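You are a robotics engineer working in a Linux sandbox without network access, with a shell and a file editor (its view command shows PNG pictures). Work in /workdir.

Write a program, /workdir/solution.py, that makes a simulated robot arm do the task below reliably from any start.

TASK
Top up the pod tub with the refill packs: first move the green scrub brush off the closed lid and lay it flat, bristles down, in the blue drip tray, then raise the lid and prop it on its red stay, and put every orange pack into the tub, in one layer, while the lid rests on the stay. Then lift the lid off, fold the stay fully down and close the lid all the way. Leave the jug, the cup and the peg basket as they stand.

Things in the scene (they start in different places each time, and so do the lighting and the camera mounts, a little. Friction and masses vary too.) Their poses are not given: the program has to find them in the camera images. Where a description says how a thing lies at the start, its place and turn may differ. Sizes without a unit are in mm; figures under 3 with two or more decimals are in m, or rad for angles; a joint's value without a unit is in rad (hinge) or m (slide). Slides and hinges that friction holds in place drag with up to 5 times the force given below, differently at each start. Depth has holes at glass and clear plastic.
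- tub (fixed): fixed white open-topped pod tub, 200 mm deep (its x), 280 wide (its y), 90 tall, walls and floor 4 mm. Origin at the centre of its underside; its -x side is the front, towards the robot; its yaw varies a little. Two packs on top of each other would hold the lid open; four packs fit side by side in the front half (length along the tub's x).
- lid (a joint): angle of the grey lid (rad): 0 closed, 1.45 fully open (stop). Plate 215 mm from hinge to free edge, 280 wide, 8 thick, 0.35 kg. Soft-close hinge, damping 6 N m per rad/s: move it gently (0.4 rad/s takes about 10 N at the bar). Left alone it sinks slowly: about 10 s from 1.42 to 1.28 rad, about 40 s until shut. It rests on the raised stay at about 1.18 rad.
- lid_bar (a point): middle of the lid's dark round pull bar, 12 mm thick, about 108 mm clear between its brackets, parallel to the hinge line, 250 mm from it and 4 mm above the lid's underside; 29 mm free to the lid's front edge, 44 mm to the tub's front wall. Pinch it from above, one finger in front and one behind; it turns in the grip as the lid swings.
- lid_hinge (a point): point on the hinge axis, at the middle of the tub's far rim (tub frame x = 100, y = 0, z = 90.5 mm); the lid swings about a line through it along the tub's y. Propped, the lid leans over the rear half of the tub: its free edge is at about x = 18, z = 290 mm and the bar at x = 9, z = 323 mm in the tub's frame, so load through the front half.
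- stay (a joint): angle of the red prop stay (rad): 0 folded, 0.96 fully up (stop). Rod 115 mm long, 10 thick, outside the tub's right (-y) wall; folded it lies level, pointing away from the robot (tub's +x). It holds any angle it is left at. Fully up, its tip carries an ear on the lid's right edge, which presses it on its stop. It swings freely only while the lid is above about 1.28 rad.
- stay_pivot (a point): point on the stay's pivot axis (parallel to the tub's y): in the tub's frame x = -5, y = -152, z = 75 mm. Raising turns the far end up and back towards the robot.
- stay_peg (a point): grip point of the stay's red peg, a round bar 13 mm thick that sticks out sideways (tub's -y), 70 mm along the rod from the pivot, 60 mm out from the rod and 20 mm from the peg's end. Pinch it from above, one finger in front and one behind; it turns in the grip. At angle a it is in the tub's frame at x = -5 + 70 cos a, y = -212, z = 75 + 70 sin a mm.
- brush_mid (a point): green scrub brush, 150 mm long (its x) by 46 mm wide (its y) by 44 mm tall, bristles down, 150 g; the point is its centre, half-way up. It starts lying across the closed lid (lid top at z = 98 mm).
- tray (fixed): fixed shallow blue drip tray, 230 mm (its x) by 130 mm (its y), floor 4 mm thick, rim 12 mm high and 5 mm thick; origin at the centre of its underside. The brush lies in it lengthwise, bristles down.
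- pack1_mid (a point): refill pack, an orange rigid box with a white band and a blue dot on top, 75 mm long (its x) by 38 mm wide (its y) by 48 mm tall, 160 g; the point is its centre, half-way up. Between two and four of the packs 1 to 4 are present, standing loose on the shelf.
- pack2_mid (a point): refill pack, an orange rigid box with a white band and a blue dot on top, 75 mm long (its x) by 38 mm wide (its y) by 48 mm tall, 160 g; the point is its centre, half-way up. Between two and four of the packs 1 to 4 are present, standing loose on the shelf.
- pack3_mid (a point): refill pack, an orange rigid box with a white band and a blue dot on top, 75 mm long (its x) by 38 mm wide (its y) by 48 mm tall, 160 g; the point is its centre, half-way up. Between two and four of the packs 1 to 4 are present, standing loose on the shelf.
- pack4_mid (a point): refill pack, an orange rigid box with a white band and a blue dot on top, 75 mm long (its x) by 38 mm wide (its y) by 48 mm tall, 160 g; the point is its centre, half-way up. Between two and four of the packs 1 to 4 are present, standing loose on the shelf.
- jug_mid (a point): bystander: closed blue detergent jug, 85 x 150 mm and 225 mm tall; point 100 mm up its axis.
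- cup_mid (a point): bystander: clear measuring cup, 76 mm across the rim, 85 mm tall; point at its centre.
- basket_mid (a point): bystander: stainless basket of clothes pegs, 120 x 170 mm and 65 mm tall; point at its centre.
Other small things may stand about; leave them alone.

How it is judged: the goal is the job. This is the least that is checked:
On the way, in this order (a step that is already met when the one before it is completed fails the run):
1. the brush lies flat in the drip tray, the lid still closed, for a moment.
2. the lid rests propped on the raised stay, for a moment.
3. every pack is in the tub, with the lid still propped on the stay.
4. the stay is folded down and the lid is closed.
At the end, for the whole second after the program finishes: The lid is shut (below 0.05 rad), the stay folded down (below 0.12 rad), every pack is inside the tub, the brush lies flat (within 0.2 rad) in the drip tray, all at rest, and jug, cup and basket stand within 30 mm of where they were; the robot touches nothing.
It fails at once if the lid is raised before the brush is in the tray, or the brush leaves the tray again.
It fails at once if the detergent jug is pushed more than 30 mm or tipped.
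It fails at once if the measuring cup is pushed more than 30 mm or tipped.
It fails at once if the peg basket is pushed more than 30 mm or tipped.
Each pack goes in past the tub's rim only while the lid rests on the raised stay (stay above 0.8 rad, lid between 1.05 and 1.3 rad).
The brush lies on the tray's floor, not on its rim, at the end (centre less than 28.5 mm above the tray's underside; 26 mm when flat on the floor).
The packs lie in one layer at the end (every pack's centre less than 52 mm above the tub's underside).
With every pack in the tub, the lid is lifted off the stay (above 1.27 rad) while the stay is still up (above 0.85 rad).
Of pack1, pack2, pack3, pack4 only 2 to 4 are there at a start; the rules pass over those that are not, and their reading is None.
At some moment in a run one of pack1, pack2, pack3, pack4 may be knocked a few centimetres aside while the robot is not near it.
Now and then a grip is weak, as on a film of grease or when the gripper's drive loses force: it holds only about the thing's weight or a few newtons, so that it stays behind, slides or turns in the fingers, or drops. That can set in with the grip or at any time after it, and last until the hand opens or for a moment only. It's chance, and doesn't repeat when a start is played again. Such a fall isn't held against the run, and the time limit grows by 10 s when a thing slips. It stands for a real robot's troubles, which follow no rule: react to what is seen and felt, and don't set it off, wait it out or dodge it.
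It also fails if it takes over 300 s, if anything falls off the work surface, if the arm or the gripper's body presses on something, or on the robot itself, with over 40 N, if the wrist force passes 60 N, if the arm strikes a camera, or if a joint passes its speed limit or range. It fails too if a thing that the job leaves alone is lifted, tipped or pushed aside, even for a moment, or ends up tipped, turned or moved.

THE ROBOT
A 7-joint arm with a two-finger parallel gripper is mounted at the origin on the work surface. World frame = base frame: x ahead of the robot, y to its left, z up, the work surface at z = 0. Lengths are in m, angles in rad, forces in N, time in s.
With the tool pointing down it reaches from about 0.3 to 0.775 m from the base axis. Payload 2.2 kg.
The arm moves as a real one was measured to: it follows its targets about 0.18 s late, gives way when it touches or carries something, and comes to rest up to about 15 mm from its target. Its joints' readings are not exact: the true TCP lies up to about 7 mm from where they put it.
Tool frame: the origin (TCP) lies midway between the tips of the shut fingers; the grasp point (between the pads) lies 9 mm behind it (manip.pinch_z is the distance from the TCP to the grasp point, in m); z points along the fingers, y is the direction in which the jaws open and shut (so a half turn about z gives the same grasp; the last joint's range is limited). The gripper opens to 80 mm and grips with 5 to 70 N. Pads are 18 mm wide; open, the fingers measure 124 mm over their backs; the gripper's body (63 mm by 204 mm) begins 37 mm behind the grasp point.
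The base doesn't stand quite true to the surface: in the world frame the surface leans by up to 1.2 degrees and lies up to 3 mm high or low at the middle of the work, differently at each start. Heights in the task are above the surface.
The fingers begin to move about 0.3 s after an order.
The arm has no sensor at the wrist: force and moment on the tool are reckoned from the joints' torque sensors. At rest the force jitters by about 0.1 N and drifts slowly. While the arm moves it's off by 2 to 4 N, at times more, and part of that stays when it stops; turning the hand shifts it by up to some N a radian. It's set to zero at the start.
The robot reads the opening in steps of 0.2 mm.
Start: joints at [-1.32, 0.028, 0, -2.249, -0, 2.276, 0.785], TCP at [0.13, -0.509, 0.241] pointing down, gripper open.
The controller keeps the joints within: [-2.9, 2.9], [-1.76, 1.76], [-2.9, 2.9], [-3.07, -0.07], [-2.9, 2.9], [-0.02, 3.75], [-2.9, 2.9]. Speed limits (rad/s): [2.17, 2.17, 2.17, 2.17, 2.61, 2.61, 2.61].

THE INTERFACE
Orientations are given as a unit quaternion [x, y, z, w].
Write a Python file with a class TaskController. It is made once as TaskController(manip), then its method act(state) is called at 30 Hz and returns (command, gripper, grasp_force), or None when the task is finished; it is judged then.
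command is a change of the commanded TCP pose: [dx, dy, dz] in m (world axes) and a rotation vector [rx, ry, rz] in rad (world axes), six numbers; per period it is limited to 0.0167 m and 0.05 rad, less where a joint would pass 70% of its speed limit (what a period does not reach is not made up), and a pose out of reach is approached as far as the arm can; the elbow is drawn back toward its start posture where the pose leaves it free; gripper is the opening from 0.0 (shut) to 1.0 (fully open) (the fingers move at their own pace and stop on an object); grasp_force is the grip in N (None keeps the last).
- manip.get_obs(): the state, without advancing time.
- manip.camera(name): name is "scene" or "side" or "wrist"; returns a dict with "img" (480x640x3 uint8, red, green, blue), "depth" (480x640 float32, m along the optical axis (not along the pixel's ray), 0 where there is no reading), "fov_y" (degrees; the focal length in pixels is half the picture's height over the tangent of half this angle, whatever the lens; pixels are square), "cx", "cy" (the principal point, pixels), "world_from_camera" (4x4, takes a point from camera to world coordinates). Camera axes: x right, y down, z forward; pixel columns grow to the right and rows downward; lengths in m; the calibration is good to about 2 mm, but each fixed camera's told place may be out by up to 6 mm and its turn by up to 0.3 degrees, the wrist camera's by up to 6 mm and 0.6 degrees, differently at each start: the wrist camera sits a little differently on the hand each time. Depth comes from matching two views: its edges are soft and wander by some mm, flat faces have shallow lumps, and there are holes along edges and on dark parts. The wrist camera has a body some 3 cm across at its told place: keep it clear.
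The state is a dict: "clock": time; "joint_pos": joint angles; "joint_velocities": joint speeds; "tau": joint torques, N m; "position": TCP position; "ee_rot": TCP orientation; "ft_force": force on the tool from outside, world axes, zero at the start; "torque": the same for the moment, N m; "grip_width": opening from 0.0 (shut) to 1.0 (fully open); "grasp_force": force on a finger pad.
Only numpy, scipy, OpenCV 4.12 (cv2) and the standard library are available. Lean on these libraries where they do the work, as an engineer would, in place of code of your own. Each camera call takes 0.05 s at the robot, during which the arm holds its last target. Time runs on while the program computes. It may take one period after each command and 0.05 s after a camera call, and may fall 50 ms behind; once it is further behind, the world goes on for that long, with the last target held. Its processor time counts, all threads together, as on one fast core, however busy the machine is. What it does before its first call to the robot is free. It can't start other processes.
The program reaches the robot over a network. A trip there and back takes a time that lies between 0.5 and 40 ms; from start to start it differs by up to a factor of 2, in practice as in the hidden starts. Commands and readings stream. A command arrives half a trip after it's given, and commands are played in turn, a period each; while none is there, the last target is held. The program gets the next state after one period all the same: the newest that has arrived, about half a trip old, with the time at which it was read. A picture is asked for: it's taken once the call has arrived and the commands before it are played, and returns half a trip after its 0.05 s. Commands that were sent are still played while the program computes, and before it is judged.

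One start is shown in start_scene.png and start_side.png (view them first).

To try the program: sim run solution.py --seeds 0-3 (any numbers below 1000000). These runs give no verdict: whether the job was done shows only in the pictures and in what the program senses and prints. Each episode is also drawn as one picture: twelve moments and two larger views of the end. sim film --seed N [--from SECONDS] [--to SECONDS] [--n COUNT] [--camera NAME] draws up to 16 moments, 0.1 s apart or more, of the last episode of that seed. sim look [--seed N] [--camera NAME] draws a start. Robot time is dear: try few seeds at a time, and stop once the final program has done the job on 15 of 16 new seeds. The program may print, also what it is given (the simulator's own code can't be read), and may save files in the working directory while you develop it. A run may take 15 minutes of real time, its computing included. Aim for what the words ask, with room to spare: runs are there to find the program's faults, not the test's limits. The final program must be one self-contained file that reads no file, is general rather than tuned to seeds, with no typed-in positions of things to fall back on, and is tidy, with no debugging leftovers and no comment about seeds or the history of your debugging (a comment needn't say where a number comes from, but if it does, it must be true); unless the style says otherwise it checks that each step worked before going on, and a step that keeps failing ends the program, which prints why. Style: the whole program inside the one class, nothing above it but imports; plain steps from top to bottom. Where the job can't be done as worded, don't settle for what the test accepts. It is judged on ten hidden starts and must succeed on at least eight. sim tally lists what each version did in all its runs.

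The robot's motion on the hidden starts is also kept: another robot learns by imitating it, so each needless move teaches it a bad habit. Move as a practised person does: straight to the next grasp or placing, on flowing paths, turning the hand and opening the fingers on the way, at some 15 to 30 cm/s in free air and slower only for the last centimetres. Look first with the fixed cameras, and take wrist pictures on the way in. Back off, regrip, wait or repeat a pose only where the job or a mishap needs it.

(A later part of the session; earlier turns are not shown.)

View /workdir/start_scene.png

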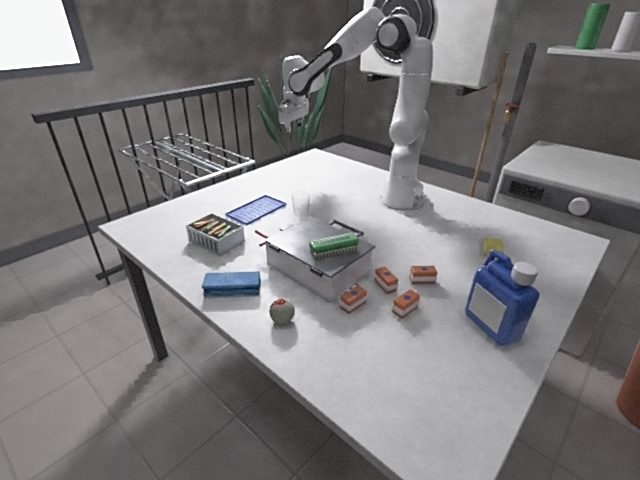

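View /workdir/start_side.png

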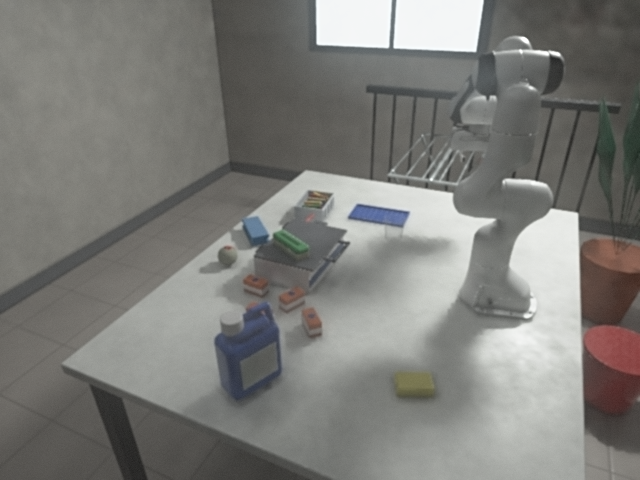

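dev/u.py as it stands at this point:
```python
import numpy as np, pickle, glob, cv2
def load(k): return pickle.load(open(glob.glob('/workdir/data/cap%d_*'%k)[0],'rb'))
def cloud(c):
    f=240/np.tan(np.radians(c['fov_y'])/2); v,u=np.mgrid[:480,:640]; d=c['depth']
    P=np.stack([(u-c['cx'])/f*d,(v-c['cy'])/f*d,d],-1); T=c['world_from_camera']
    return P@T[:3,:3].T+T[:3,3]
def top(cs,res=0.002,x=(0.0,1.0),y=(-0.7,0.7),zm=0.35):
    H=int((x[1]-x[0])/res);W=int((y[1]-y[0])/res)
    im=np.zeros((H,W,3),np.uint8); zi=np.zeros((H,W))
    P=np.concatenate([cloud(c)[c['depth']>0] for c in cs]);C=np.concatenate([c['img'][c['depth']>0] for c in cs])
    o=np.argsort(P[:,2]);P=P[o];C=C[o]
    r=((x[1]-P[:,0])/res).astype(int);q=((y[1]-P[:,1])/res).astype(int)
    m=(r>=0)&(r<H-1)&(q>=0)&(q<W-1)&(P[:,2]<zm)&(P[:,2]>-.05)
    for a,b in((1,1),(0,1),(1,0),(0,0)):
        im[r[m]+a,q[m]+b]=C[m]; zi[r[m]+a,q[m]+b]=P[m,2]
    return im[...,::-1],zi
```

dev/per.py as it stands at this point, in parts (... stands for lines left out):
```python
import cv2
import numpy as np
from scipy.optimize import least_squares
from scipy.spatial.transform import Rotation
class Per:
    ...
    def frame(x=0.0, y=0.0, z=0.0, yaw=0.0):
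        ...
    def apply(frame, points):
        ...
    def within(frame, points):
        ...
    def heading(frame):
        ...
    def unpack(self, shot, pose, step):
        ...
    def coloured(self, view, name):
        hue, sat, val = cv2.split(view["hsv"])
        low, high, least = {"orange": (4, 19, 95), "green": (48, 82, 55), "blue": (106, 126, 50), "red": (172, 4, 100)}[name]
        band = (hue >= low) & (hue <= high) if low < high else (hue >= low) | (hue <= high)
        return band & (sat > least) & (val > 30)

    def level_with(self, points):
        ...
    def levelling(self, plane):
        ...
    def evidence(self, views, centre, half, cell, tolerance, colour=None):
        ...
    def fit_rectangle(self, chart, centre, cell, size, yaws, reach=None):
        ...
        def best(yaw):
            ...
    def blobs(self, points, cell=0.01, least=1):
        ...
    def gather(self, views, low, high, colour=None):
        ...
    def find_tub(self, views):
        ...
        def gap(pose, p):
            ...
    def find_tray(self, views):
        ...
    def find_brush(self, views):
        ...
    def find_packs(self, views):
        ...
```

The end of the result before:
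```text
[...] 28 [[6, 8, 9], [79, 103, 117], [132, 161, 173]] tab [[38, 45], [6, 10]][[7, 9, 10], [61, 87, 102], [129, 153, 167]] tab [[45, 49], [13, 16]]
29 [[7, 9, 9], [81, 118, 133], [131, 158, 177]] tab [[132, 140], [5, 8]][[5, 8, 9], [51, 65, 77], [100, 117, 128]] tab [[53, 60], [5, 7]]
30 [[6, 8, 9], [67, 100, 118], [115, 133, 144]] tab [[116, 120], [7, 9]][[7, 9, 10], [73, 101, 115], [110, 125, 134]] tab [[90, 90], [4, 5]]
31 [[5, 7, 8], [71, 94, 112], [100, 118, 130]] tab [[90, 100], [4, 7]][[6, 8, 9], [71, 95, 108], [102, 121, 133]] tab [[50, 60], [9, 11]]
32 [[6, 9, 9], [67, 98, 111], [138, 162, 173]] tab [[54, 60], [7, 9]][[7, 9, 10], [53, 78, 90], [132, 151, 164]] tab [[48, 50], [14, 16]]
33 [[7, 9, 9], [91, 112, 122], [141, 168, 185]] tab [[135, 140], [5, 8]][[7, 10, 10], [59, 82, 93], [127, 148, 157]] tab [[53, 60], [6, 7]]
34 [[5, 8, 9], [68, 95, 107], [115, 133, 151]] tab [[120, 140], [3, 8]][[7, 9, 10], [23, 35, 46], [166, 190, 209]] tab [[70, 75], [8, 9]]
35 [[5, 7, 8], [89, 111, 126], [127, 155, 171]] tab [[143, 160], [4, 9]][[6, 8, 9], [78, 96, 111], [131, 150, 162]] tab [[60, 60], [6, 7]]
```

```bash
cd /workdir/dev; sed -i 's/"orange": (4, 19, 95)/"orange": (3, 16, 55)/' per.py; cat per.py > ex.py; cat >> ex.py <<'E'

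import pickle
class TaskController(Per):
    def __init__(s,m):
        s.m=m; s.g=s.run(); s.log=[]; s.pics=[]; s.grip=1.0
    def act(s,st):
        s.st=st
        try: next(s.g)
        except StopIteration:
            pickle.dump((s.log,s.pics,s.tub,s.L),open('/workdir/data/ex%d.pkl'%int(s.tub[0,3]*1e4),'wb')); return None
        s.buf=s.buf[1:]+[s.car.copy()]
        r=np.mean(s.buf,0)
        d=r[:3]-s.cmd[:3]; w=[0,0,r[3]-s.cmd[3]]; s.cmd=r
        s.log.append((st,r,s.grip))
        return np.r_[d,w],s.grip,30
    def go(s,p,v=.25):
        a=s.car.copy(); p=np.array(p); n=int(max(np.linalg.norm(p[:3]-a[:3])/v,abs(p[3]-a[3])/1.3)*30)+1
        for i in range(n):
            s.car=a+(p-a)*(i+1)/n; yield
    def wait(s,t):
        for i in range(int(t*30)): yield
    def pic(s,name):
        s.pics.append((name,s.m.camera('wrist'),s.st,s.m.get_obs()))
    def run(s):
        st=s.st; views=[]
        for n in('scene','side'):
            c=s.m.camera(n);T=c['world_from_camera']; pl=s.level_with(s.unpack(c,T,6)['points']); s.L=s.levelling(pl)
            views.append(s.unpack(c,s.L@T,1))
        tub=s.tub=s.find_tub(views); br,_=s.find_brush(views); pk=[a[0] for a in s.find_packs(views) if a[0][1,3]>0]
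        s.pic('start')
        s.car=np.r_[st['position'],s.heading(Rotation.from_quat(st['ee_rot']).as_matrix())]; s.cmd=s.car.copy(); s.buf=[s.car.copy()]*10
        ty=s.heading(tub)
        def stop(name,p):
            yield from s.go(np.add(p,[0,0,.04,0])); yield from s.go(p,.2); s.pic(name+'mv'); yield from s.wait(1.2); s.pic(name)
        yield from stop('brush',[*br[:2,3],.22,(s.heading(br)+np.pi)%np.pi-np.pi+.0])
        yield from stop('bar',[*s.apply(tub,[-.15,0,.18]),ty-np.pi/2])
        for dx in (.003,.003,-.003,-.003,-.003):
            yield from s.go(s.car+[dx,dx,dx,0]); yield from s.wait(.7)
        s.grip=.35
        yield from stop('peg',[*s.apply(tub,[.065,-.212,.17]),ty-np.pi/2])
        s.grip=.8
        yield from s.go([*s.apply(tub,[-.1,0,.25]),ty+np.pi/2])
        yield from stop('tub',[*s.apply(tub,[-.05,0.09,.2]),ty+np.pi])
        yield from stop('pack',[*pk[0][:2,3],.16,np.pi])
E
cd ..; sim run dev/ex.py --seeds 5; ls data/ex* pics; cd dev; cat > a1.py <<'E'
from u import *
from scipy.spatial.transform import Rotation as R
log,pics,tub,L=pickle.load(open(glob.glob('../data/ex*')[0],'rb'))
np.set_printoptions(precision=2,suppress=True,linewidth=200)
for i,(st,r,g) in enumerate(log):
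    if i%5==0:
        e=(R.from_quat(st['ee_rot'])*(R.from_euler('z',r[3])*R.from_euler('x',np.pi)).inv()).as_rotvec()
        print(i,'%.2f'%st['clock'],(r[:3]*1000).round(),((st['position']-r[:3])*1000).round(1),np.degrees(e).round(1),st['ft_force'].round(1),st['joint_pos'],'%.2f %.2f'%(g,st['grip_width']))
o=[]
for n,c,a,b in pics[1:]:
    z=cloud(c)[...,2]; zi=cv2.applyColorMap(np.clip((z+.02)/.18*255,0,255).astype(np.uint8),cv2.COLORMAP_TURBO); zi[c['depth']==0]=0
    o.append(np.hstack([c['img'][...,::-1],zi]) if 'mv' not in n else c['img'][...,::-1])
cv2.imwrite('d.png',np.vstack([np.hstack(o[i:i+2]) for i in range(0,10,2)]))
E
python3 a1.py
```

View /workdir/dev/d.png

```text
seed 5: ran (23.32 s, 0.44 s of it while the program computed)
  peaks (forces smoothed over 0.04 s; joint_speed as a share of its limit): {'wrist_N': 1.39, 'joint_speed': 0.44}
seed 5 drawn, picture: /workdir/pics/film_37_5.png
1 run
data/ex5791.pkl

pics:
film_37_5.png
0 0.00 [ 131. -508.  242.] [-0.5 -0.6 -0. ] [-0.1 -0.   0. ] [0. 0. 0.] [-1.32  0.03  0.   -2.25  0.    2.28  0.79] 1.00 1.00
5 0.81 [ 141. -495.  243.] [-10.6 -13.6  -0.4] [-0.1 -0.   0.6] [-0.2 -0.1 -0.2] [-1.32  0.03  0.   -2.25  0.    2.28  0.79] 1.00 1.00
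10 0.97 [ 163. -467.  243.] [-29.2 -40.6  -1.7] [-0.  -0.   1.9] [ 0.6 -0.8  0.5] [-1.32  0.03  0.   -2.25  0.    2.28  0.79] 1.00 1.00
15 1.14 [ 189. -434.  244.] [-36.9 -58.3  -4.8] [0.4 0.1 2.8] [ 0.5 -2.   0. ] [-1.3   0.01  0.03 -2.28  0.    2.28  0.84] 1.00 1.00
20 1.31 [ 214. -402.  245.] [-33.7 -61.1  -5.2] [0.8 0.4 3.3] [ 0.9 -1.7 -0.5] [-1.26 -0.04  0.06 -2.33  0.    2.28  0.93] 1.00 1.00
25 1.48 [ 239. -369.  246.] [-31.3 -59.5  -3.4] [0.7 0.9 3.7] [ 2.  -2.   1.4] [-1.22 -0.1   0.1  -2.4   0.    2.28  1.03] 1.00 1.00
30 1.64 [ 265. -337.  247.] [-31.2 -57.7  -2.4] [0.6 1.  3.8] [ 0.8 -0.7  0.7] [-1.18 -0.16  0.14 -2.45  0.02  2.28  1.12] 1.00 1.00
35 1.81 [ 290. -304.  248.] [-31.4 -56.6  -2.4] [0.6 1.  3.8] [ 1.7  0.1 -1.3] [-1.13 -0.2   0.18 -2.5   0.04  2.28  1.22] 1.00 1.00
40 1.98 [ 316. -272.  249.] [-31.2 -55.7  -2.6] [0.4 0.9 3.8] [ 1.2 -2.6 -1.3] [-1.08 -0.24  0.22 -2.53  0.06  2.28  1.32] 1.00 1.00
45 2.14 [ 341. -240.  250.] [-31.  -55.   -2.7] [0.3 0.8 3.8] [ 1.4 -1.4 -1.6] [-1.02 -0.27  0.27 -2.55  0.08  2.28  1.42] 1.00 1.00
50 2.31 [ 366. -207.  251.] [-31.  -54.3  -2.7] [0.1 0.7 3.8] [ 1.3 -2.6  0.7] [-0.97 -0.28  0.31 -2.56  0.1   2.28  1.53] 1.00 1.00
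55 2.48 [ 392. -175.  252.] [-32.4 -52.9  -3.7] [-0.1  0.7  3.8] [ 2.1 -1.4  0.7] [-0.91 -0.28  0.35 -2.56  0.12  2.28  1.64] 1.00 1.00
60 2.64 [ 417. -142.  253.] [-37.8 -50.6  -5.8] [-0.3  0.9  3.8] [ 3.1 -1.8 -1.9] [-0.85 -0.28  0.39 -2.56  0.12  2.28  1.76] 1.00 1.00
65 2.81 [ 442. -110.  254.] [-42.7 -49.9  -3.4] [-1.   0.6  3.7] [ 1.1 -0.6  1.2] [-0.8  -0.28  0.42 -2.54  0.13  2.28  1.87] 1.00 1.00
70 2.98 [468. -77. 255.] [-45.3 -48.9   0. ] [-1.3 -0.   3.5] [ 2.9 -2.   0.2] [-0.74 -0.27  0.46 -2.51  0.13  2.28  1.99] 1.00 1.00
75 3.14 [493. -45. 256.] [-46.3 -47.3   1. ] [-0.7 -0.6  3.2] [ 2.  -2.5  0. ] [-0.69 -0.23  0.49 -2.47  0.12  2.28  2.11] 1.00 1.00
80 3.31 [519. -12. 257.] [-46.8 -47.2   0.9] [-0.4 -0.9  3.1] [ 2.3 -1.5  0.6] [-0.64 -0.17  0.51 -2.41  0.1   2.28  2.23] 1.00 1.00
85 3.48 [544.  20. 258.] [-47.4 -47.7   0.8] [-0.4 -1.   3.2] [ 3.5 -1.1 -2.3] [-0.59 -0.1   0.53 -2.34  0.06  2.27  2.35] 1.00 1.00
90 3.64 [568.  50. 258.] [-46.6 -46.2   2.9] [-0.3 -1.   3.1] [ 1.4 -1.7 -0.8] [-0.52 -0.02  0.53 -2.26  0.01  2.26  2.48] 1.00 1.00
95 3.81 [580.  67. 244.] [-35.1 -29.9  17.7] [-0.1 -1.   2.5] [ 2.5 -0.6 -0.1] [-0.46  0.06  0.53 -2.17 -0.04  2.23  2.6 ] 1.00 1.00
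100 4.07 [582.  69. 226.] [-12.8  -0.   23. ] [ 0.4 -0.5  1.2] [1.8 0.1 0.3] [-0.38  0.17  0.51 -2.07 -0.09  2.23  2.71] 1.00 1.00
105 4.23 [582.  69. 220.] [-9.2  0.6 14.7] [0.5 0.4 0.7] [ 2.4 -1.2  0.9] [-0.35  0.2   0.48 -2.06 -0.11  2.23  2.73] 1.00 1.00
110 4.40 [582.  69. 220.] [-7.6 -0.5  2.2] [0.7 0.8 0.4] [ 3.9 -1.7  2.7] [-0.32  0.23  0.45 -2.06 -0.11  2.25  2.73] 1.00 1.00
115 4.57 [582.  69. 220.] [-7.  -0.9 -1.4] [0.5 0.8 0.4] [ 3.5 -0.9  2.3] [-0.3   0.23  0.43 -2.06 -0.11  2.26  2.73] 1.00 1.00
120 4.73 [582.  69. 220.] [-6.  -0.6 -1.4] [0.2 0.7 0.5] [ 4.2 -1.2  1.7] [-0.27  0.23  0.4  -2.06 -0.11  2.26  2.73] 1.00 1.00
125 4.90 [582.  69. 220.] [-5.4 -0.9 -1.6] [-0.1  0.7  0.5] [ 3.5 -1.4  0.8] [-0.25  0.23  0.38 -2.05 -0.11  2.26  2.73] 1.00 1.00
130 5.07 [582.  69. 220.] [-4.9 -1.5 -2.1] [-0.4  0.7  0.5] [3.1 0.3 1.8] [-0.23  0.23  0.36 -2.05 -0.11  2.26  2.73] 1.00 1.00
135 5.33 [574.  69. 220.] [ 3.7 -2.6 -2.7] [-0.7  0.6  0. ] [ 3.7 -0.   1.8] [-0.2   0.23  0.33 -2.05 -0.11  2.26  2.73] 1.00 1.00
140 5.49 [546.  71. 220.] [31.7 -4.2 -3.1] [-0.8  0.6 -1.5] [ 4.5 -2.   0.2] [-0.19  0.23  0.32 -2.05 -0.11  2.26  2.73] 1.00 1.00
145 5.66 [506.  74. 220.] [64.  -3.3 -4.7] [-0.7  0.9 -3.7] [ 3.8 -1.8 -0.6] [-0.17  0.22  0.31 -2.08 -0.1   2.26  2.72] 1.00 1.00
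150 5.83 [465.  77. 220.] [76.4 -0.2 -6.5] [-0.5  1.4 -4.3] [ 4.  -0.7  1.1] [-0.16  0.15  0.3  -2.17 -0.06  2.29  2.69] 1.00 1.00
155 5.99 [437.  79. 211.] [66.1  2.8  3.4] [-0.6  1.7 -3.8] [ 4.2 -0.5  1.2] [-0.13  0.05  0.3  -2.3  -0.02  2.31  2.64] 1.00 1.00
160 6.26 [429.  80. 192.] [20.2  4.5 17.3] [-1.   1.3 -1.6] [ 1.7 -0.2 -1.6] [-0.09 -0.1   0.28 -2.48  0.02  2.36  2.59] 1.00 1.00
165 6.42 [429.  80. 181.] [ 7.9  2.4 18.7] [-1.2  1.  -1.2] [2.5 2.3 0.4] [-0.08 -0.11  0.27 -2.54  0.02  2.41  2.59] 1.00 1.00
170 6.59 [429.  80. 180.] [2.8 0.4 8.3] [-0.9  0.7 -1.2] [ 2.4 -2.2  0.2] [-0.07 -0.11  0.26 -2.57  0.02  2.45  2.59] 1.00 1.00
175 6.76 [429.  80. 180.] [1.5 0.1 2.7] [-0.8  0.7 -1.3] [ 4.2 -2.2  1.4] [-0.06 -0.1   0.24 -2.57  0.02  2.47  2.59] 1.00 1.00
180 6.92 [429.  80. 180.] [1.7 0.3 2.3] [-0.7  0.6 -1.3] [ 3.4 -2.1  0.9] [-0.04 -0.1   0.23 -2.58  0.02  2.47  2.59] 1.00 1.00
185 7.09 [429.  80. 180.] [1.7 0.6 2.4] [-0.6  0.6 -1.3] [ 2.9 -2.   0.6] [-0.03 -0.1   0.22 -2.58  0.02  2.47  2.59] 1.00 1.00
190 7.26 [429.  80. 180.] [1.7 0.7 2.5] [-0.5  0.6 -1.3] [ 2.6 -2.5  0.2] [-0.02 -0.1   0.21 -2.58  0.02  2.47  2.59] 1.00 1.00
195 7.53 [430.  80. 181.] [1.2 0.3 2.1] [-0.4  0.6 -1.3] [ 2.3 -2.2 -0.1] [-0.   -0.1   0.19 -2.58  0.02  2.47  2.59] 1.00 1.00
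200 7.69 [431.  82. 182.] [-0.4 -1.   0.6] [-0.4  0.6 -1.3] [ 2.  -2.6 -0.4] [ 0.01 -0.1   0.18 -2.58  0.02  2.47  2.59] 1.00 1.00
205 7.86 [432.  83. 183.] [-1.4 -1.  -0.2] [-0.3  0.6 -1.2] [ 1.8 -2.5 -1.5] [ 0.01 -0.1   0.18 -2.58  0.02  2.47  2.59] 1.00 1.00
210 8.03 [432.  83. 183.] [-1.6  0.  -0.2] [-0.3  0.6 -1.1] [ 2.2 -1.3 -0.5] [ 0.02 -0.1   0.17 -2.58  0.02  2.47  2.59] 1.00 1.00
215 8.19 [432.  83. 183.] [-1.6  0.4 -0.1] [-0.3  0.6 -1. ] [ 1.6 -0.9  0.2] [ 0.03 -0.1   0.16 -2.58  0.02  2.47  2.59] 1.00 1.00
220 8.36 [434.  84. 184.] [-3.1 -1.1 -1.6] [-0.2  0.6 -1.1] [ 1.8 -0.9  0.2] [ 0.04 -0.1   0.15 -2.58  0.02  2.47  2.59] 1.00 1.00
225 8.53 [435.  86. 186.] [-4.7 -2.1 -3. ] [-0.2  0.6 -1. ] [ 2.7 -0.9  0.3] [ 0.05 -0.1   0.14 -2.58  0.02  2.47  2.59] 1.00 1.00
230 8.69 [435.  86. 186.] [-4.7 -0.9 -2.8] [-0.1  0.6 -0.9] [ 2.9 -1.2  0.6] [ 0.06 -0.1   0.14 -2.57  0.02  2.47  2.59] 1.00 1.00
235 8.86 [435.  86. 186.] [-4.3 -0.1 -2.4] [-0.1  0.6 -0.8] [ 1.6 -1.7  0.9] [ 0.07 -0.1   0.13 -2.57  0.02  2.47  2.59] 1.00 1.00
240 9.03 [434.  85. 185.] [-3.4  0.8 -1.4] [-0.   0.5 -0.8] [ 1.6 -1.8  0.6] [ 0.07 -0.1   0.12 -2.57  0.02  2.47  2.59] 1.00 1.00
245 9.19 [433.  83. 184.] [-1.8  2.1  0.2] [-0.   0.5 -0.8] [ 2.6 -1.3  1.3] [ 0.08 -0.1   0.12 -2.57  0.02  2.47  2.59] 1.00 1.00
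250 9.36 [432.  83. 183.] [-1.   1.9  0.8] [ 0.   0.6 -0.9] [ 2.5 -1.3  2.6] [ 0.08 -0.1   0.11 -2.57  0.02  2.47  2.59] 1.00 1.00
255 9.53 [432.  83. 183.] [-0.9  1.1  0.8] [ 0.1  0.6 -1.1] [ 2.2 -1.9  1.6] [ 0.09 -0.1   0.1  -2.57  0.02  2.47  2.59] 1.00 1.00
260 9.69 [432.  82. 183.] [-0.5  1.3  1.2] [ 0.1  0.6 -1.1] [ 2.3 -1.5  1.7] [ 0.09 -0.1   0.1  -2.57  0.02  2.47  2.59] 1.00 1.00
265 9.86 [430.  81. 181.] [0.9 2.9 2.7] [ 0.1  0.6 -1.1] [ 2.6 -1.1  1.8] [ 0.1  -0.1   0.09 -2.57  0.02  2.47  2.59] 1.00 1.00
270 10.03 [429.  80. 180.] [2.3 3.6 3.9] [ 0.2  0.6 -1.2] [ 3.3 -1.4  0.8] [ 0.1  -0.1   0.09 -2.57  0.02  2.47  2.59] 1.00 1.00
275 10.19 [429.  80. 180.] [2.3 2.5 3.8] [ 0.2  0.6 -1.3] [ 3.7 -1.  -0.1] [ 0.11 -0.1   0.08 -2.57  0.02  2.47  2.59] 1.00 1.00
280 10.36 [429.  80. 180.] [2.  2.1 3.5] [ 0.2  0.6 -1.4] [ 4.1 -1.1 -0.3] [ 0.11 -0.1   0.08 -2.57  0.02  2.47  2.59] 1.00 1.00
285 10.53 [428.  78. 179.] [3.1 3.4 4.7] [ 0.2  0.6 -1.4] [ 3.7 -0.3 -0.5] [ 0.11 -0.1   0.07 -2.57  0.02  2.47  2.59] 1.00 1.00
290 10.69 [427.  77. 177.] [4.1 4.5 5.7] [ 0.2  0.7 -1.4] [ 4.3 -0.4  0.2] [ 0.12 -0.1   0.07 -2.58  0.02  2.47  2.59] 1.00 1.00
295 10.86 [426.  77. 177.] [3.2 3.5 4.4] [ 0.2  0.8 -1.5] [2.6 0.2 2.4] [ 0.12 -0.1   0.07 -2.58  0.02  2.47  2.59] 1.00 1.00
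300 11.03 [426.  77. 177.] [2.2 2.5 3.1] [ 0.2  0.8 -1.6] [ 2.9 -0.7  1.1] [ 0.12 -0.1   0.06 -2.59  0.02  2.48  2.59] 1.00 1.00
305 11.19 [428.  75. 177.] [0.3 4.2 2.6] [ 0.2  0.8 -1.6] [ 3.6 -0.9  0.8] [ 0.12 -0.1   0.06 -2.59  0.02  2.48  2.59] 0.35 1.00
310 11.36 [442.  60. 179.] [-13.8  18.5   0.4] [ 0.2  0.7 -1.6] [ 4.3 -0.2 -0.4] [ 0.12 -0.1   0.06 -2.59  0.02  2.48  2.59] 0.35 1.00
315 11.53 [469.  33. 184.] [-38.   39.1  -3.3] [ 0.2  0.5 -1.7] [ 1.   1.4 -1.7] [ 0.12 -0.1   0.04 -2.58  0.01  2.48  2.57] 0.35 0.99
320 11.69 [497.   3. 188.] [-51.   49.7  -3.4] [ 0.4 -0.3 -1.7] [0.8 1.9 0.5] [ 0.11 -0.08  0.   -2.55  0.01  2.48  2.53] 0.35 0.82
325 11.86 [526. -26. 193.] [-52.3  49.9  -2.1] [ 0.5 -1.  -1.9] [ 1.5 -0.7 -0.5] [ 0.08 -0.03 -0.03 -2.48  0.01  2.47  2.47] 0.35 0.61
330 12.03 [554. -55. 197.] [-52.5  48.1  -2.1] [ 0.3 -1.1 -1.9] [ 2.1 -0.9 -0.2] [ 0.05  0.04 -0.06 -2.38  0.01  2.44  2.4 ] 0.35 0.40
335 12.19 [583. -84. 202.] [-52.9  47.4  -2.4] [-0.1 -1.  -1.7] [2.6 1.4 0.8] [ 0.01  0.1  -0.08 -2.28  0.01  2.4   2.35] 0.35 0.35
340 12.36 [ 611. -114.  206.] [-53.6  47.1  -2.3] [-0.6 -0.9 -1.6] [ 1.3  1.5 -0.2] [-0.03  0.18 -0.09 -2.17  0.01  2.36  2.3 ] 0.35 0.35
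345 12.53 [ 631. -134.  201.] [-46.1  37.8   7.8] [-1.1 -0.8 -1.4] [-0.4 -1.9  0.4] [-0.06  0.25 -0.1  -2.04  0.01  2.31  2.25] 0.35 0.35
350 12.78 [ 637. -140.  182.] [-17.8   7.4  22.1] [-1.4 -0.5 -1.4] [ 1.2 -0.5  3.6] [-0.11  0.37 -0.1  -1.88  0.02  2.26  2.2 ] 0.35 0.35
355 12.95 [ 637. -140.  171.] [-10.1   0.9  19.9] [-1.4  0.1 -1.3] [ 3.2 -1.5  1. ] [-0.12  0.42 -0.1  -1.84  0.02  2.26  2.19] 0.35 0.35
360 13.12 [ 637. -140.  170.] [-9.   1.3  6. ] [-1.4  0.9 -1.1] [ 1.8 -2.3 -1.6] [-0.12  0.45 -0.1  -1.83  0.02  2.27  2.19] 0.35 0.35
365 13.28 [ 637. -140.  170.] [-8.1  2.1 -0.6] [-1.3  1.1 -1. ] [ 3.4 -2.4 -0.5] [-0.12  0.46 -0.1  -1.83  0.02  2.27  2.19] 0.35 0.35
370 13.45 [ 637. -140.  170.] [-7.1  2.   0. ] [-1.2  0.9 -1. ] [ 2.2 -2.4 -1.2] [-0.13  0.46 -0.09 -1.82  0.02  2.27  2.19] 0.35 0.35
375 13.62 [ 637. -140.  170.] [-6.4  1.8  0.6] [-1.1  0.8 -1.1] [ 2.2 -1.6 -1.2] [-0.13  0.46 -0.09 -1.82  0.02  2.27  2.19] 0.35 0.35
380 13.78 [ 637. -140.  170.] [-6.3  2.   0.6] [-1.   0.8 -1.1] [ 2.7 -1.4 -1.6] [-0.14  0.46 -0.08 -1.82  0.02  2.27  2.19] 0.35 0.35
385 14.04 [ 636. -139.  170.] [-5.6  1.5  0.2] [-0.8  0.8 -1.8] [ 2.6 -1.9 -0.3] [-0.14  0.46 -0.07 -1.82  0.02  2.27  2.19] 0.80 0.35
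390 14.21 [ 631. -132.  173.] [-0.2 -5.6 -2.6] [-0.8  0.7 -7.8] [ 3.3 -1.9  0.2] [-0.15  0.46 -0.07 -1.82  0.02  2.27  2.18] 0.80 0.35
395 14.38 [ 620. -118.  178.] [ 10.8 -15.3  -8. ] [ -0.5   0.6 -16.2] [ 1.9 -1.  -0.1] [-0.15  0.46 -0.06 -1.82  0.02  2.27  2.13] 0.80 0.36
400 14.54 [ 610. -103.  184.] [ 22.4 -19.6 -12.2] [ -0.1   0.6 -20.1] [ 1.  -1.6 -0.2] [-0.16  0.46 -0.03 -1.83  0.01  2.27  2.  ] 0.80 0.54
405 14.71 [599. -88. 189.] [ 27.2 -19.8 -13. ] [  0.    0.8 -21.1] [ 0.8 -4.  -0.5] [-0.18  0.43  0.01 -1.86 -0.    2.27  1.84] 0.80 0.74
410 14.88 [588. -73. 195.] [ 28.3 -19.  -11.5] [  0.1   0.9 -21.4] [ 0.2 -1.8  1. ] [-0.19  0.39  0.04 -1.91 -0.02  2.28  1.66] 0.80 0.80
415 15.04 [577. -58. 200.] [ 28.2 -18.5 -10.5] [  0.2   0.9 -21.4] [-0.2 -2.7  1. ] [-0.2   0.34  0.08 -1.95 -0.03  2.28  1.48] 0.80 0.80
420 15.21 [567. -43. 206.] [ 27.9 -17.9 -10.3] [  0.2   0.9 -21.4] [-1.6 -3.4 -0.2] [-0.2   0.3   0.1  -2.   -0.03  2.29  1.29] 0.80 0.80
425 15.38 [556. -28. 211.] [ 27.7 -17.4 -10.3] [  0.3   0.9 -21.4] [-1.2 -2.9 -0.6] [-0.21  0.26  0.13 -2.05 -0.04  2.29  1.1 ] 0.80 0.80
430 15.54 [545. -13. 217.] [ 27.5 -17.3 -10.2] [  0.3   0.9 -21.4] [-0.9 -4.7 -0.5] [-0.21  0.22  0.16 -2.09 -0.04  2.29  0.91] 0.80 0.80
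435 15.71 [534.   2. 222.] [ 27.2 -18.2 -10.1] [  0.2   0.9 -21.3] [-1.1 -4.7 -0.1] [-0.21  0.18  0.18 -2.13 -0.04  2.29  0.71] 0.80 0.80
440 15.88 [523.  17. 228.] [ 27.2 -20.1 -10. ] [ -0.    0.8 -21.3] [-0.8 -5.3  0.9] [-0.2   0.14  0.2  -2.17 -0.04  2.29  0.52] 0.80 0.80
445 16.04 [513.  32. 233.] [ 27.5 -21.2 -10.2] [ -0.4   0.6 -21.1] [ 0.2 -6.5 -1.2] [-0.19  0.1   0.21 -2.2  -0.04  2.29  0.33] 0.80 0.80
450 16.21 [502.  47. 238.] [ 28.  -21.6 -10.4] [ -0.8   0.4 -20.9] [ 0.7 -6.1  0.4] [-0.17  0.07  0.22 -2.23 -0.04  2.29  0.14] 0.80 0.80
455 16.38 [491.  61. 244.] [ 28.7 -21.7 -10.7] [ -1.    0.  -20.8] [ 0.1 -7.4 -1.9] [-0.14  0.03  0.23 -2.27 -0.03  2.29 -0.05] 0.80 0.80
460 16.54 [484.  76. 248.] [ 25.7 -20.8  -9.6] [ -1.   -0.3 -20.8] [ 3.4 -7.1 -0.1] [-0.11 -0.    0.23 -2.29 -0.02  2.29 -0.24] 0.80 0.80
465 16.71 [486.  89. 249.] [ 14.1 -18.4  -5.1] [ -1.   -0.4 -20.7] [ 1.8 -8.7 -0.5] [-0.08 -0.03  0.23 -2.32 -0.01  2.28 -0.43] 0.80 0.80
470 16.88 [493. 100. 247.] [  2.  -15.9  -0.1] [ -1.   -0.6 -20.5] [ 2.7 -8.6  0.7] [-0.05 -0.05  0.23 -2.32 -0.01  2.28 -0.61] 0.80 0.80
475 17.04 [500. 112. 246.] [ -7.3 -16.1   1.4] [ -1.   -0.7 -20.6] [ 2.6 -8.2 -1.1] [-0.03 -0.05  0.22 -2.32 -0.01  2.28 -0.8 ] 0.80 0.80
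480 17.21 [507. 124. 245.] [-15.  -17.8   2.9] [ -0.9  -0.7 -20.7] [ 3.7 -5.8 -2.5] [-0.   -0.04  0.22 -2.32 -0.01  2.28 -0.99] 0.80 0.80
485 17.38 [514. 136. 243.] [-17.7 -18.    4.1] [ -0.6  -0.8 -20.9] [ 4.2 -8.3 -0.1] [ 0.02 -0.03  0.22 -2.3  -0.01  2.28 -1.18] 0.80 0.80
490 17.54 [522. 148. 242.] [-18.1 -17.4   3.9] [ -0.2  -0.7 -21. ] [ 4.1 -7.2 -0.2] [ 0.04  0.    0.21 -2.27 -0.01  2.28 -1.37] 0.80 0.80
495 17.71 [528. 159. 239.] [-17.6 -16.1   4.9] [  0.2  -0.6 -20.4] [ 4.1 -6.1  0.4] [ 0.06  0.03  0.21 -2.24 -0.01  2.28 -1.56] 0.80 0.80
500 17.88 [532. 165. 224.] [-13.9 -10.   17.9] [  0.5  -0.6 -14.7] [ 5.9 -5.9  0.8] [ 0.08  0.07  0.21 -2.2  -0.01  2.28 -1.75] 0.80 0.80
505 18.13 [532. 166. 206.] [-9.6 -0.2 22.7] [ 0.4  0.3 -4.6] [ 4.5 -4.   1.8] [ 0.09  0.11  0.21 -2.18 -0.02  2.28 -1.92] 0.80 0.80
510 18.30 [532. 166. 200.] [-7.3  0.7 16.1] [ 0.4  0.5 -2.6] [ 5.9 -3.4  0.8] [ 0.1   0.14  0.21 -2.17 -0.03  2.31 -1.95] 0.80 0.80
515 18.47 [532. 166. 200.] [-5.3  0.8  3.6] [ 0.4  0.7 -2.1] [ 5.9 -3.1 -0.9] [ 0.11  0.17  0.2  -2.17 -0.03  2.33 -1.96] 0.80 0.80
520 18.63 [532. 166. 200.] [-4.9  0.8 -0.5] [ 0.4  0.7 -1.9] [ 4.8 -3.9  1.3] [ 0.12  0.18  0.18 -2.17 -0.03  2.34 -1.96] 0.80 0.80
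525 18.80 [532. 166. 200.] [-4.8  1.  -0.6] [ 0.3  0.7 -1.8] [ 4.9 -4.5  1.4] [ 0.13  0.18  0.17 -2.17 -0.03  2.34 -1.96] 0.80 0.80
530 18.97 [532. 166. 200.] [-4.7  0.9 -0.7] [ 0.2  0.6 -1.8] [ 5.1 -4.1  1.9] [ 0.14  0.18  0.17 -2.17 -0.03  2.34 -1.96] 0.80 0.80
535 19.13 [532. 166. 200.] [-4.6  0.7 -0.8] [ 0.1  0.6 -1.7] [ 4.6 -4.2  1.9] [ 0.15  0.18  0.16 -2.17 -0.03  2.34 -1.96] 0.80 0.80
540 19.40 [529. 173. 200.] [-0.8 -6.8 -1. ] [ 0.   0.6 -1.7] [ 4.8 -3.6  2. ] [ 0.16  0.18  0.14 -2.17 -0.03  2.34 -1.97] 0.80 0.80
545 19.57 [516. 199. 200.] [ 11.7 -30.1  -1. ] [-0.   0.6 -1.7] [ 6.5 -5.4  2.9] [ 0.17  0.18  0.14 -2.17 -0.03  2.34 -1.97] 0.80 0.80
550 19.73 [497. 235. 200.] [ 25.6 -51.9  -1. ] [-0.   0.6 -0.7] [ 8.  -5.6  2.6] [ 0.2   0.18  0.14 -2.17 -0.03  2.34 -1.96] 0.80 0.80
555 19.90 [478. 271. 200.] [ 31.7 -55.5  -0.9] [0.  0.6 0. ] [ 6.8 -5.   0.9] [ 0.25  0.18  0.15 -2.17 -0.03  2.34 -1.92] 0.80 0.80
560 20.07 [459. 308. 200.] [ 31.4 -51.2  -0.5] [0.2 0.7 0.3] [ 4.4 -3.   0.2] [ 0.31  0.18  0.17 -2.17 -0.03  2.34 -1.85] 0.80 0.80
565 20.23 [441. 344. 200.] [ 28.9 -50.3  -0.2] [0.3 0.7 0.4] [ 6.2 -4.3 -0.6] [ 0.37  0.18  0.19 -2.17 -0.03  2.34 -1.78] 0.80 0.80
570 20.40 [424. 376. 197.] [ 22.8 -48.7   3.6] [0.4 0.8 0.3] [ 6.  -5.2  0.6] [ 0.42  0.18  0.21 -2.17 -0.03  2.34 -1.71] 0.80 0.80
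575 20.57 [417. 390. 180.] [  8.9 -31.4  21.1] [0.5 0.7 0.4] [ 6.8 -2.6  1.2] [ 0.48  0.18  0.22 -2.17 -0.04  2.34 -1.64] 0.80 0.80
580 20.83 [416. 391. 163.] [-7.4 -5.3 24.5] [0.3 0.7 0.6] [ 4.8 -4.   1.4] [ 0.53  0.22  0.22 -2.15 -0.05  2.36 -1.58] 0.80 0.80
585 21.00 [416. 391. 160.] [-6.2 -3.9 14.1] [0.4 0.8 0.4] [ 5.5 -4.4  0.7] [ 0.54  0.25  0.22 -2.15 -0.06  2.39 -1.57] 0.80 0.80
590 21.17 [416. 391. 160.] [-4.5 -4.6  2. ] [0.3 1.  0.2] [ 7.  -5.3  0.8] [ 0.55  0.27  0.2  -2.15 -0.06  2.41 -1.57] 0.80 0.80
595 21.33 [416. 391. 160.] [-4.1 -4.6 -0.6] [0.2 0.9 0.2] [ 7.2 -4.6  2. ] [ 0.56  0.28  0.19 -2.15 -0.06  2.42 -1.57] 0.80 0.80
600 21.50 [416. 391. 160.] [-3.5 -3.8  0. ] [0.2 0.8 0.3] [ 7.5 -3.4  2.2] [ 0.57  0.28  0.18 -2.15 -0.06  2.42 -1.57] 0.80 0.80
605 21.67 [416. 391. 160.] [-3.2 -3.7  0.1] [0.1 0.6 0.3] [ 7.4 -4.1  1.3] [ 0.58  0.28  0.17 -2.15 -0.06  2.42 -1.57] 0.80 0.80
610 21.83 [416. 391. 160.] [-2.9 -3.9 -0. ] [-0.   0.5  0.3] [ 7.2 -3.5  0.5] [ 0.59  0.28  0.16 -2.15 -0.06  2.42 -1.57] 0.80 0.80
```

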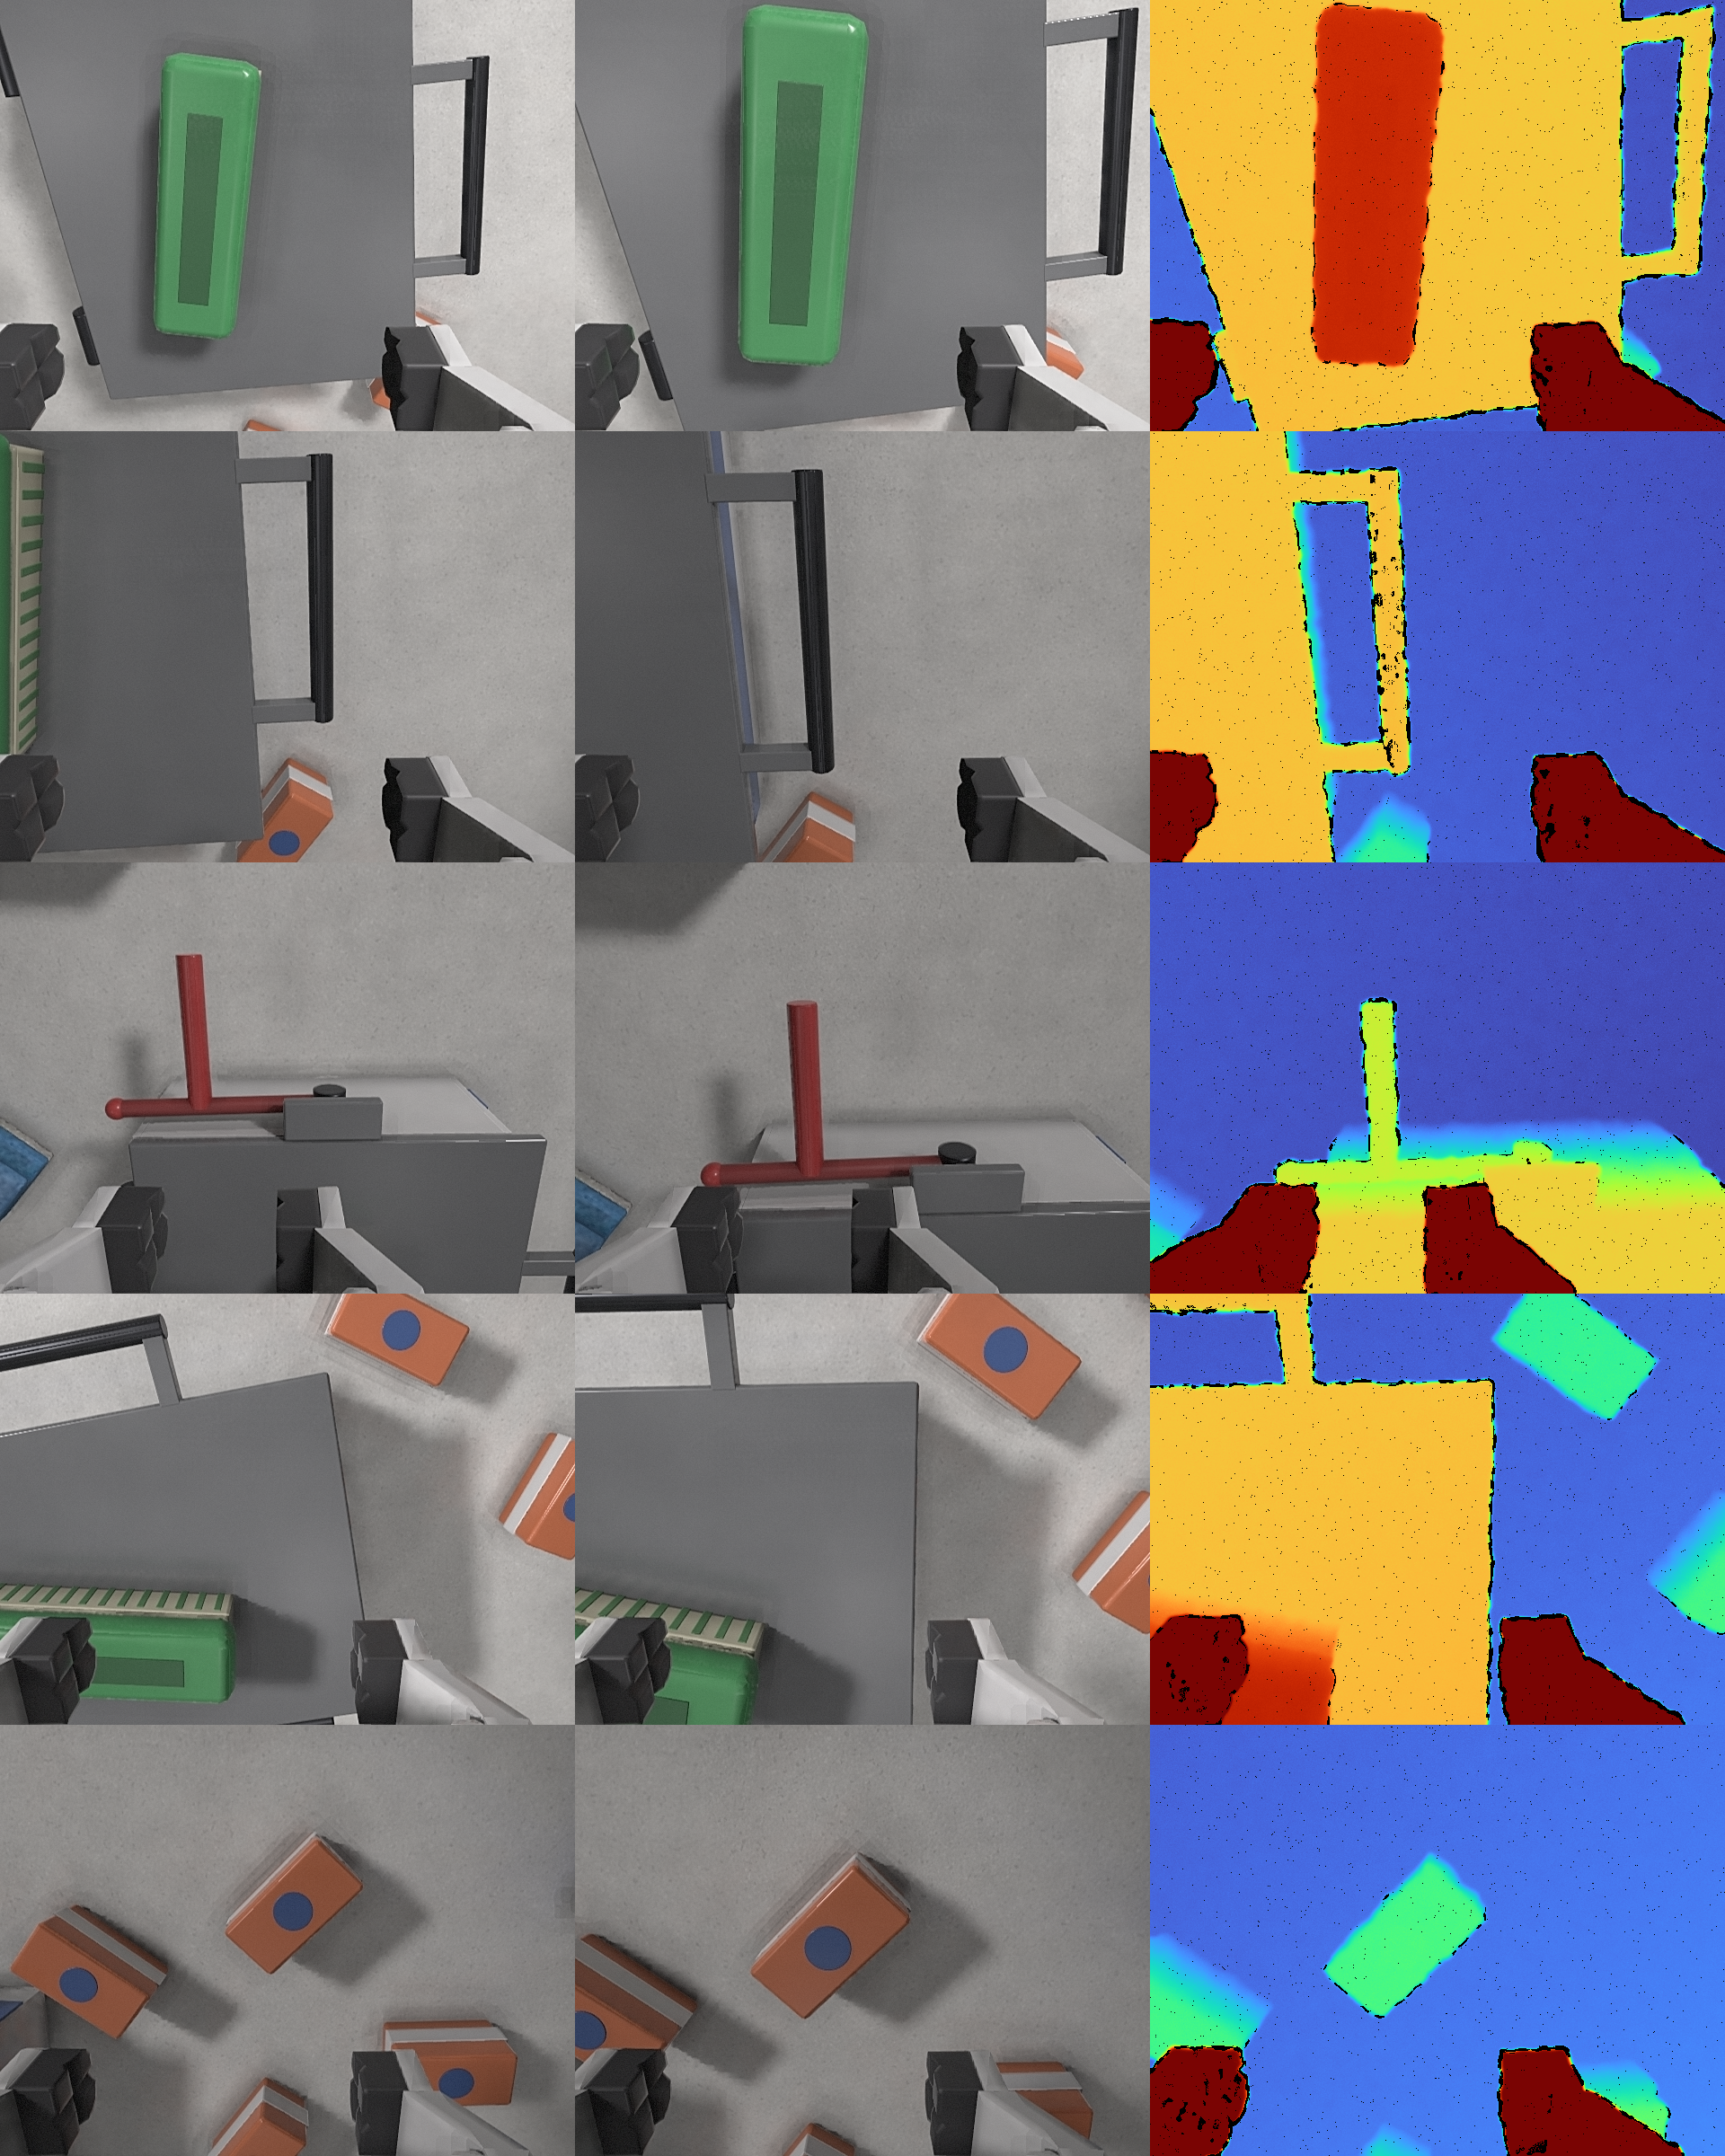

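```bash
cd /workdir/dev; cat > a2.py <<'E'
from u import *
from scipy.spatial.transform import Rotation as R
log,pics,tub,L=pickle.load(open(glob.glob('../data/ex*')[0],'rb'))
t=np.array([l[0]['clock'] for l in log]); t[0]=t[1]-1/30;r=np.array([l[1] for l in log])
y=np.array([[*l[0]['position'],np.arctan2(*R.from_quat(l[0]['ee_rot']).as_matrix()[1::-1,0])] for l in log]);y[:,3]=np.unwrap(y[:,3])
print(np.round(np.diff(t)[94:104],3))
for tau in (.04,.08,.12,.16,.2):
  row=[]
  for de in (.04,.07,.1,.13,.16,.19,.22):
    m=r[0].copy();M=[m.copy()]
    for i in range(1,len(t)):
        u=np.array([np.interp((t[i]+t[i-1])/2-de,t,r[:,j]) for j in range(4)])
        m+=(u-m)*(1-np.exp(-(t[i]-t[i-1])/tau));M.append(m.copy())
    e=y-np.array(M); row.append('%.1f/%.2f/%.2f'%(1000*np.sqrt((e[:,:3]**2).mean()),1000*np.sqrt(((e[5:,:3]-e[:-5,:3])**2).mean()),np.degrees(e[:,3].std())))
  print(tau,row)
from per import Per
p=Per()
for n,c,a,b in pics:
    T=c['world_from_camera'];Rm=R.from_quat(b['ee_rot']).as_matrix()
    print(n,a['clock'],b['clock'],np.round(1000*Rm.T@(T[:3,3]-b['position']),1))
    v=p.unpack(c,L@T,2)
    if 'brush' in n:
        ce=np.append(b['position'][:2],.142);F,s=p.fit_rectangle(p.evidence([v],ce,.11,.0015,.01),ce,.0015,(.15,.046),np.radians(np.arange(-90,90,10)));print(F[:3,3],p.heading(F),s)
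    if 'pack' in n:
        ce=np.append(b['position'][:2],.048);F,s=p.fit_rectangle(p.evidence([v],ce,.07,.0015,.008),ce,.0015,(.075,.038),np.radians(np.arange(-90,90,10)));print(F[:3,3],p.heading(F),s)
    q=p.within(tub,v['points'].reshape(-1,3));
    if 'peg' in n:
        q=q[p.coloured(v,'red').ravel()]; q=q[q[:,1]<-.17];print(np.percentile(q,[1,50,99],axis=0).T)
    if 'bar' in n or 'brush' in n:
        w=q[(abs(q[:,1])<.04)&(abs(q[:,0]+.15)<.022)&(abs(q[:,2]-.098)<.015)];print(np.percentile(w,[1,50,99],axis=0).T, np.median(q[(abs(q[:,0])<.11)&(abs(q[:,2]-.098)<.015),2]))
E
python3 a2.py
```

```text
[0.033 0.033 0.125 0.033 0.033 0.033 0.033 0.033 0.033 0.033]
0.04 ['15.4/5.40/5.72', '13.2/4.73/4.89', '11.1/4.04/4.07', '9.0/3.34/3.26', '7.1/2.68/2.47', '5.5/2.10/1.73', '4.5/1.72/1.16']
0.08 ['12.6/4.48/4.64', '10.5/3.81/3.83', '8.4/3.14/3.02', '6.6/2.50/2.24', '5.1/1.96/1.53', '4.4/1.63/1.05', '4.8/1.65/1.12']
0.12 ['9.8/3.66/3.57', '7.9/3.04/2.77', '6.1/2.44/2.01', '4.8/1.95/1.34', '4.4/1.67/0.98', '5.1/1.71/1.24', '6.6/2.05/1.87']
0.16 ['7.4/3.03/2.53', '5.8/2.51/1.79', '4.7/2.07/1.18', '4.6/1.82/0.98', '5.5/1.84/1.39', '7.1/2.12/2.08', '8.9/2.57/2.84']
0.2 ['5.6/2.64/1.60', '4.7/2.27/1.08', '4.9/2.03/1.07', '6.0/2.03/1.58', '7.6/2.24/2.29', '9.4/2.63/3.06', '11.4/3.10/3.85']
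start 0.0 0.6417 [ 74.9  18.2 -91.2]
brushmv 3.8417 3.9333 [ 83.   22.1 -93.5]
[0.5807385  0.04952043 0.142     ] 1.2995011703777393 0.6593008637428284
[[-0.15289029 -0.1445884  -0.13209128]
 [-0.03948538 -0.00303368  0.03968655]
 [ 0.08445531  0.09493222  0.09754684]] 0.09662627428770065
brush 5.1333 5.225 [ 74.9  18.3 -91.2]
[0.58037774 0.04648263 0.142     ] 1.301396237888072 0.6752694249153137
[[-0.15490854 -0.14440713 -0.14084691]
 [-0.03937727 -0.00266086  0.03929895]
 [ 0.08440904  0.09477058  0.09747561]] 0.09638501703739166
barmv 6.0917 6.1917 [ 74.4   7.6 -93.3]
[[-0.1526411  -0.14652025 -0.14187424]
 [-0.03920773 -0.00477548  0.03909163]
 [ 0.08397335  0.0968766   0.09898105]] 0.09709357470273972
bar 7.3917 7.4917 [ 74.9  18.2 -91.2]
[[-0.15316805 -0.14840575 -0.1418297 ]
 [-0.03936272 -0.0053057   0.03887042]
 [ 0.08444116  0.09718664  0.09933094]] 0.09713459014892578
pegmv 12.625 12.7167 [ 68.9  24.8 -92.9]
[[ 0.02373852  0.0633122   0.11009141]
 [-0.2474153  -0.19548855 -0.17013873]
 [ 0.06963363  0.08261194  0.0854675 ]]
peg 13.9167 14.0083 [ 74.9  18.2 -91.2]
[[ 0.00945412  0.06342078  0.11040615]
 [-0.24710955 -0.19081698 -0.17011626]
 [ 0.07041052  0.08207072  0.08487461]]
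tubmv 17.9083 18.0 [ 74.9  18.9 -93.4]
tub 19.2 19.3 [ 74.9  18.3 -91.2]
packmv 20.5667 20.6667 [ 69.7  10.  -93.3]
[0.41437565 0.38896611 0.048     ] -0.7605795478282485 0.7365682125091553
pack 21.8667 21.9583 [ 75.   18.2 -91.2]
[0.41345613 0.39029238 0.048     ] -0.7645025253267717 0.7450950145721436
```

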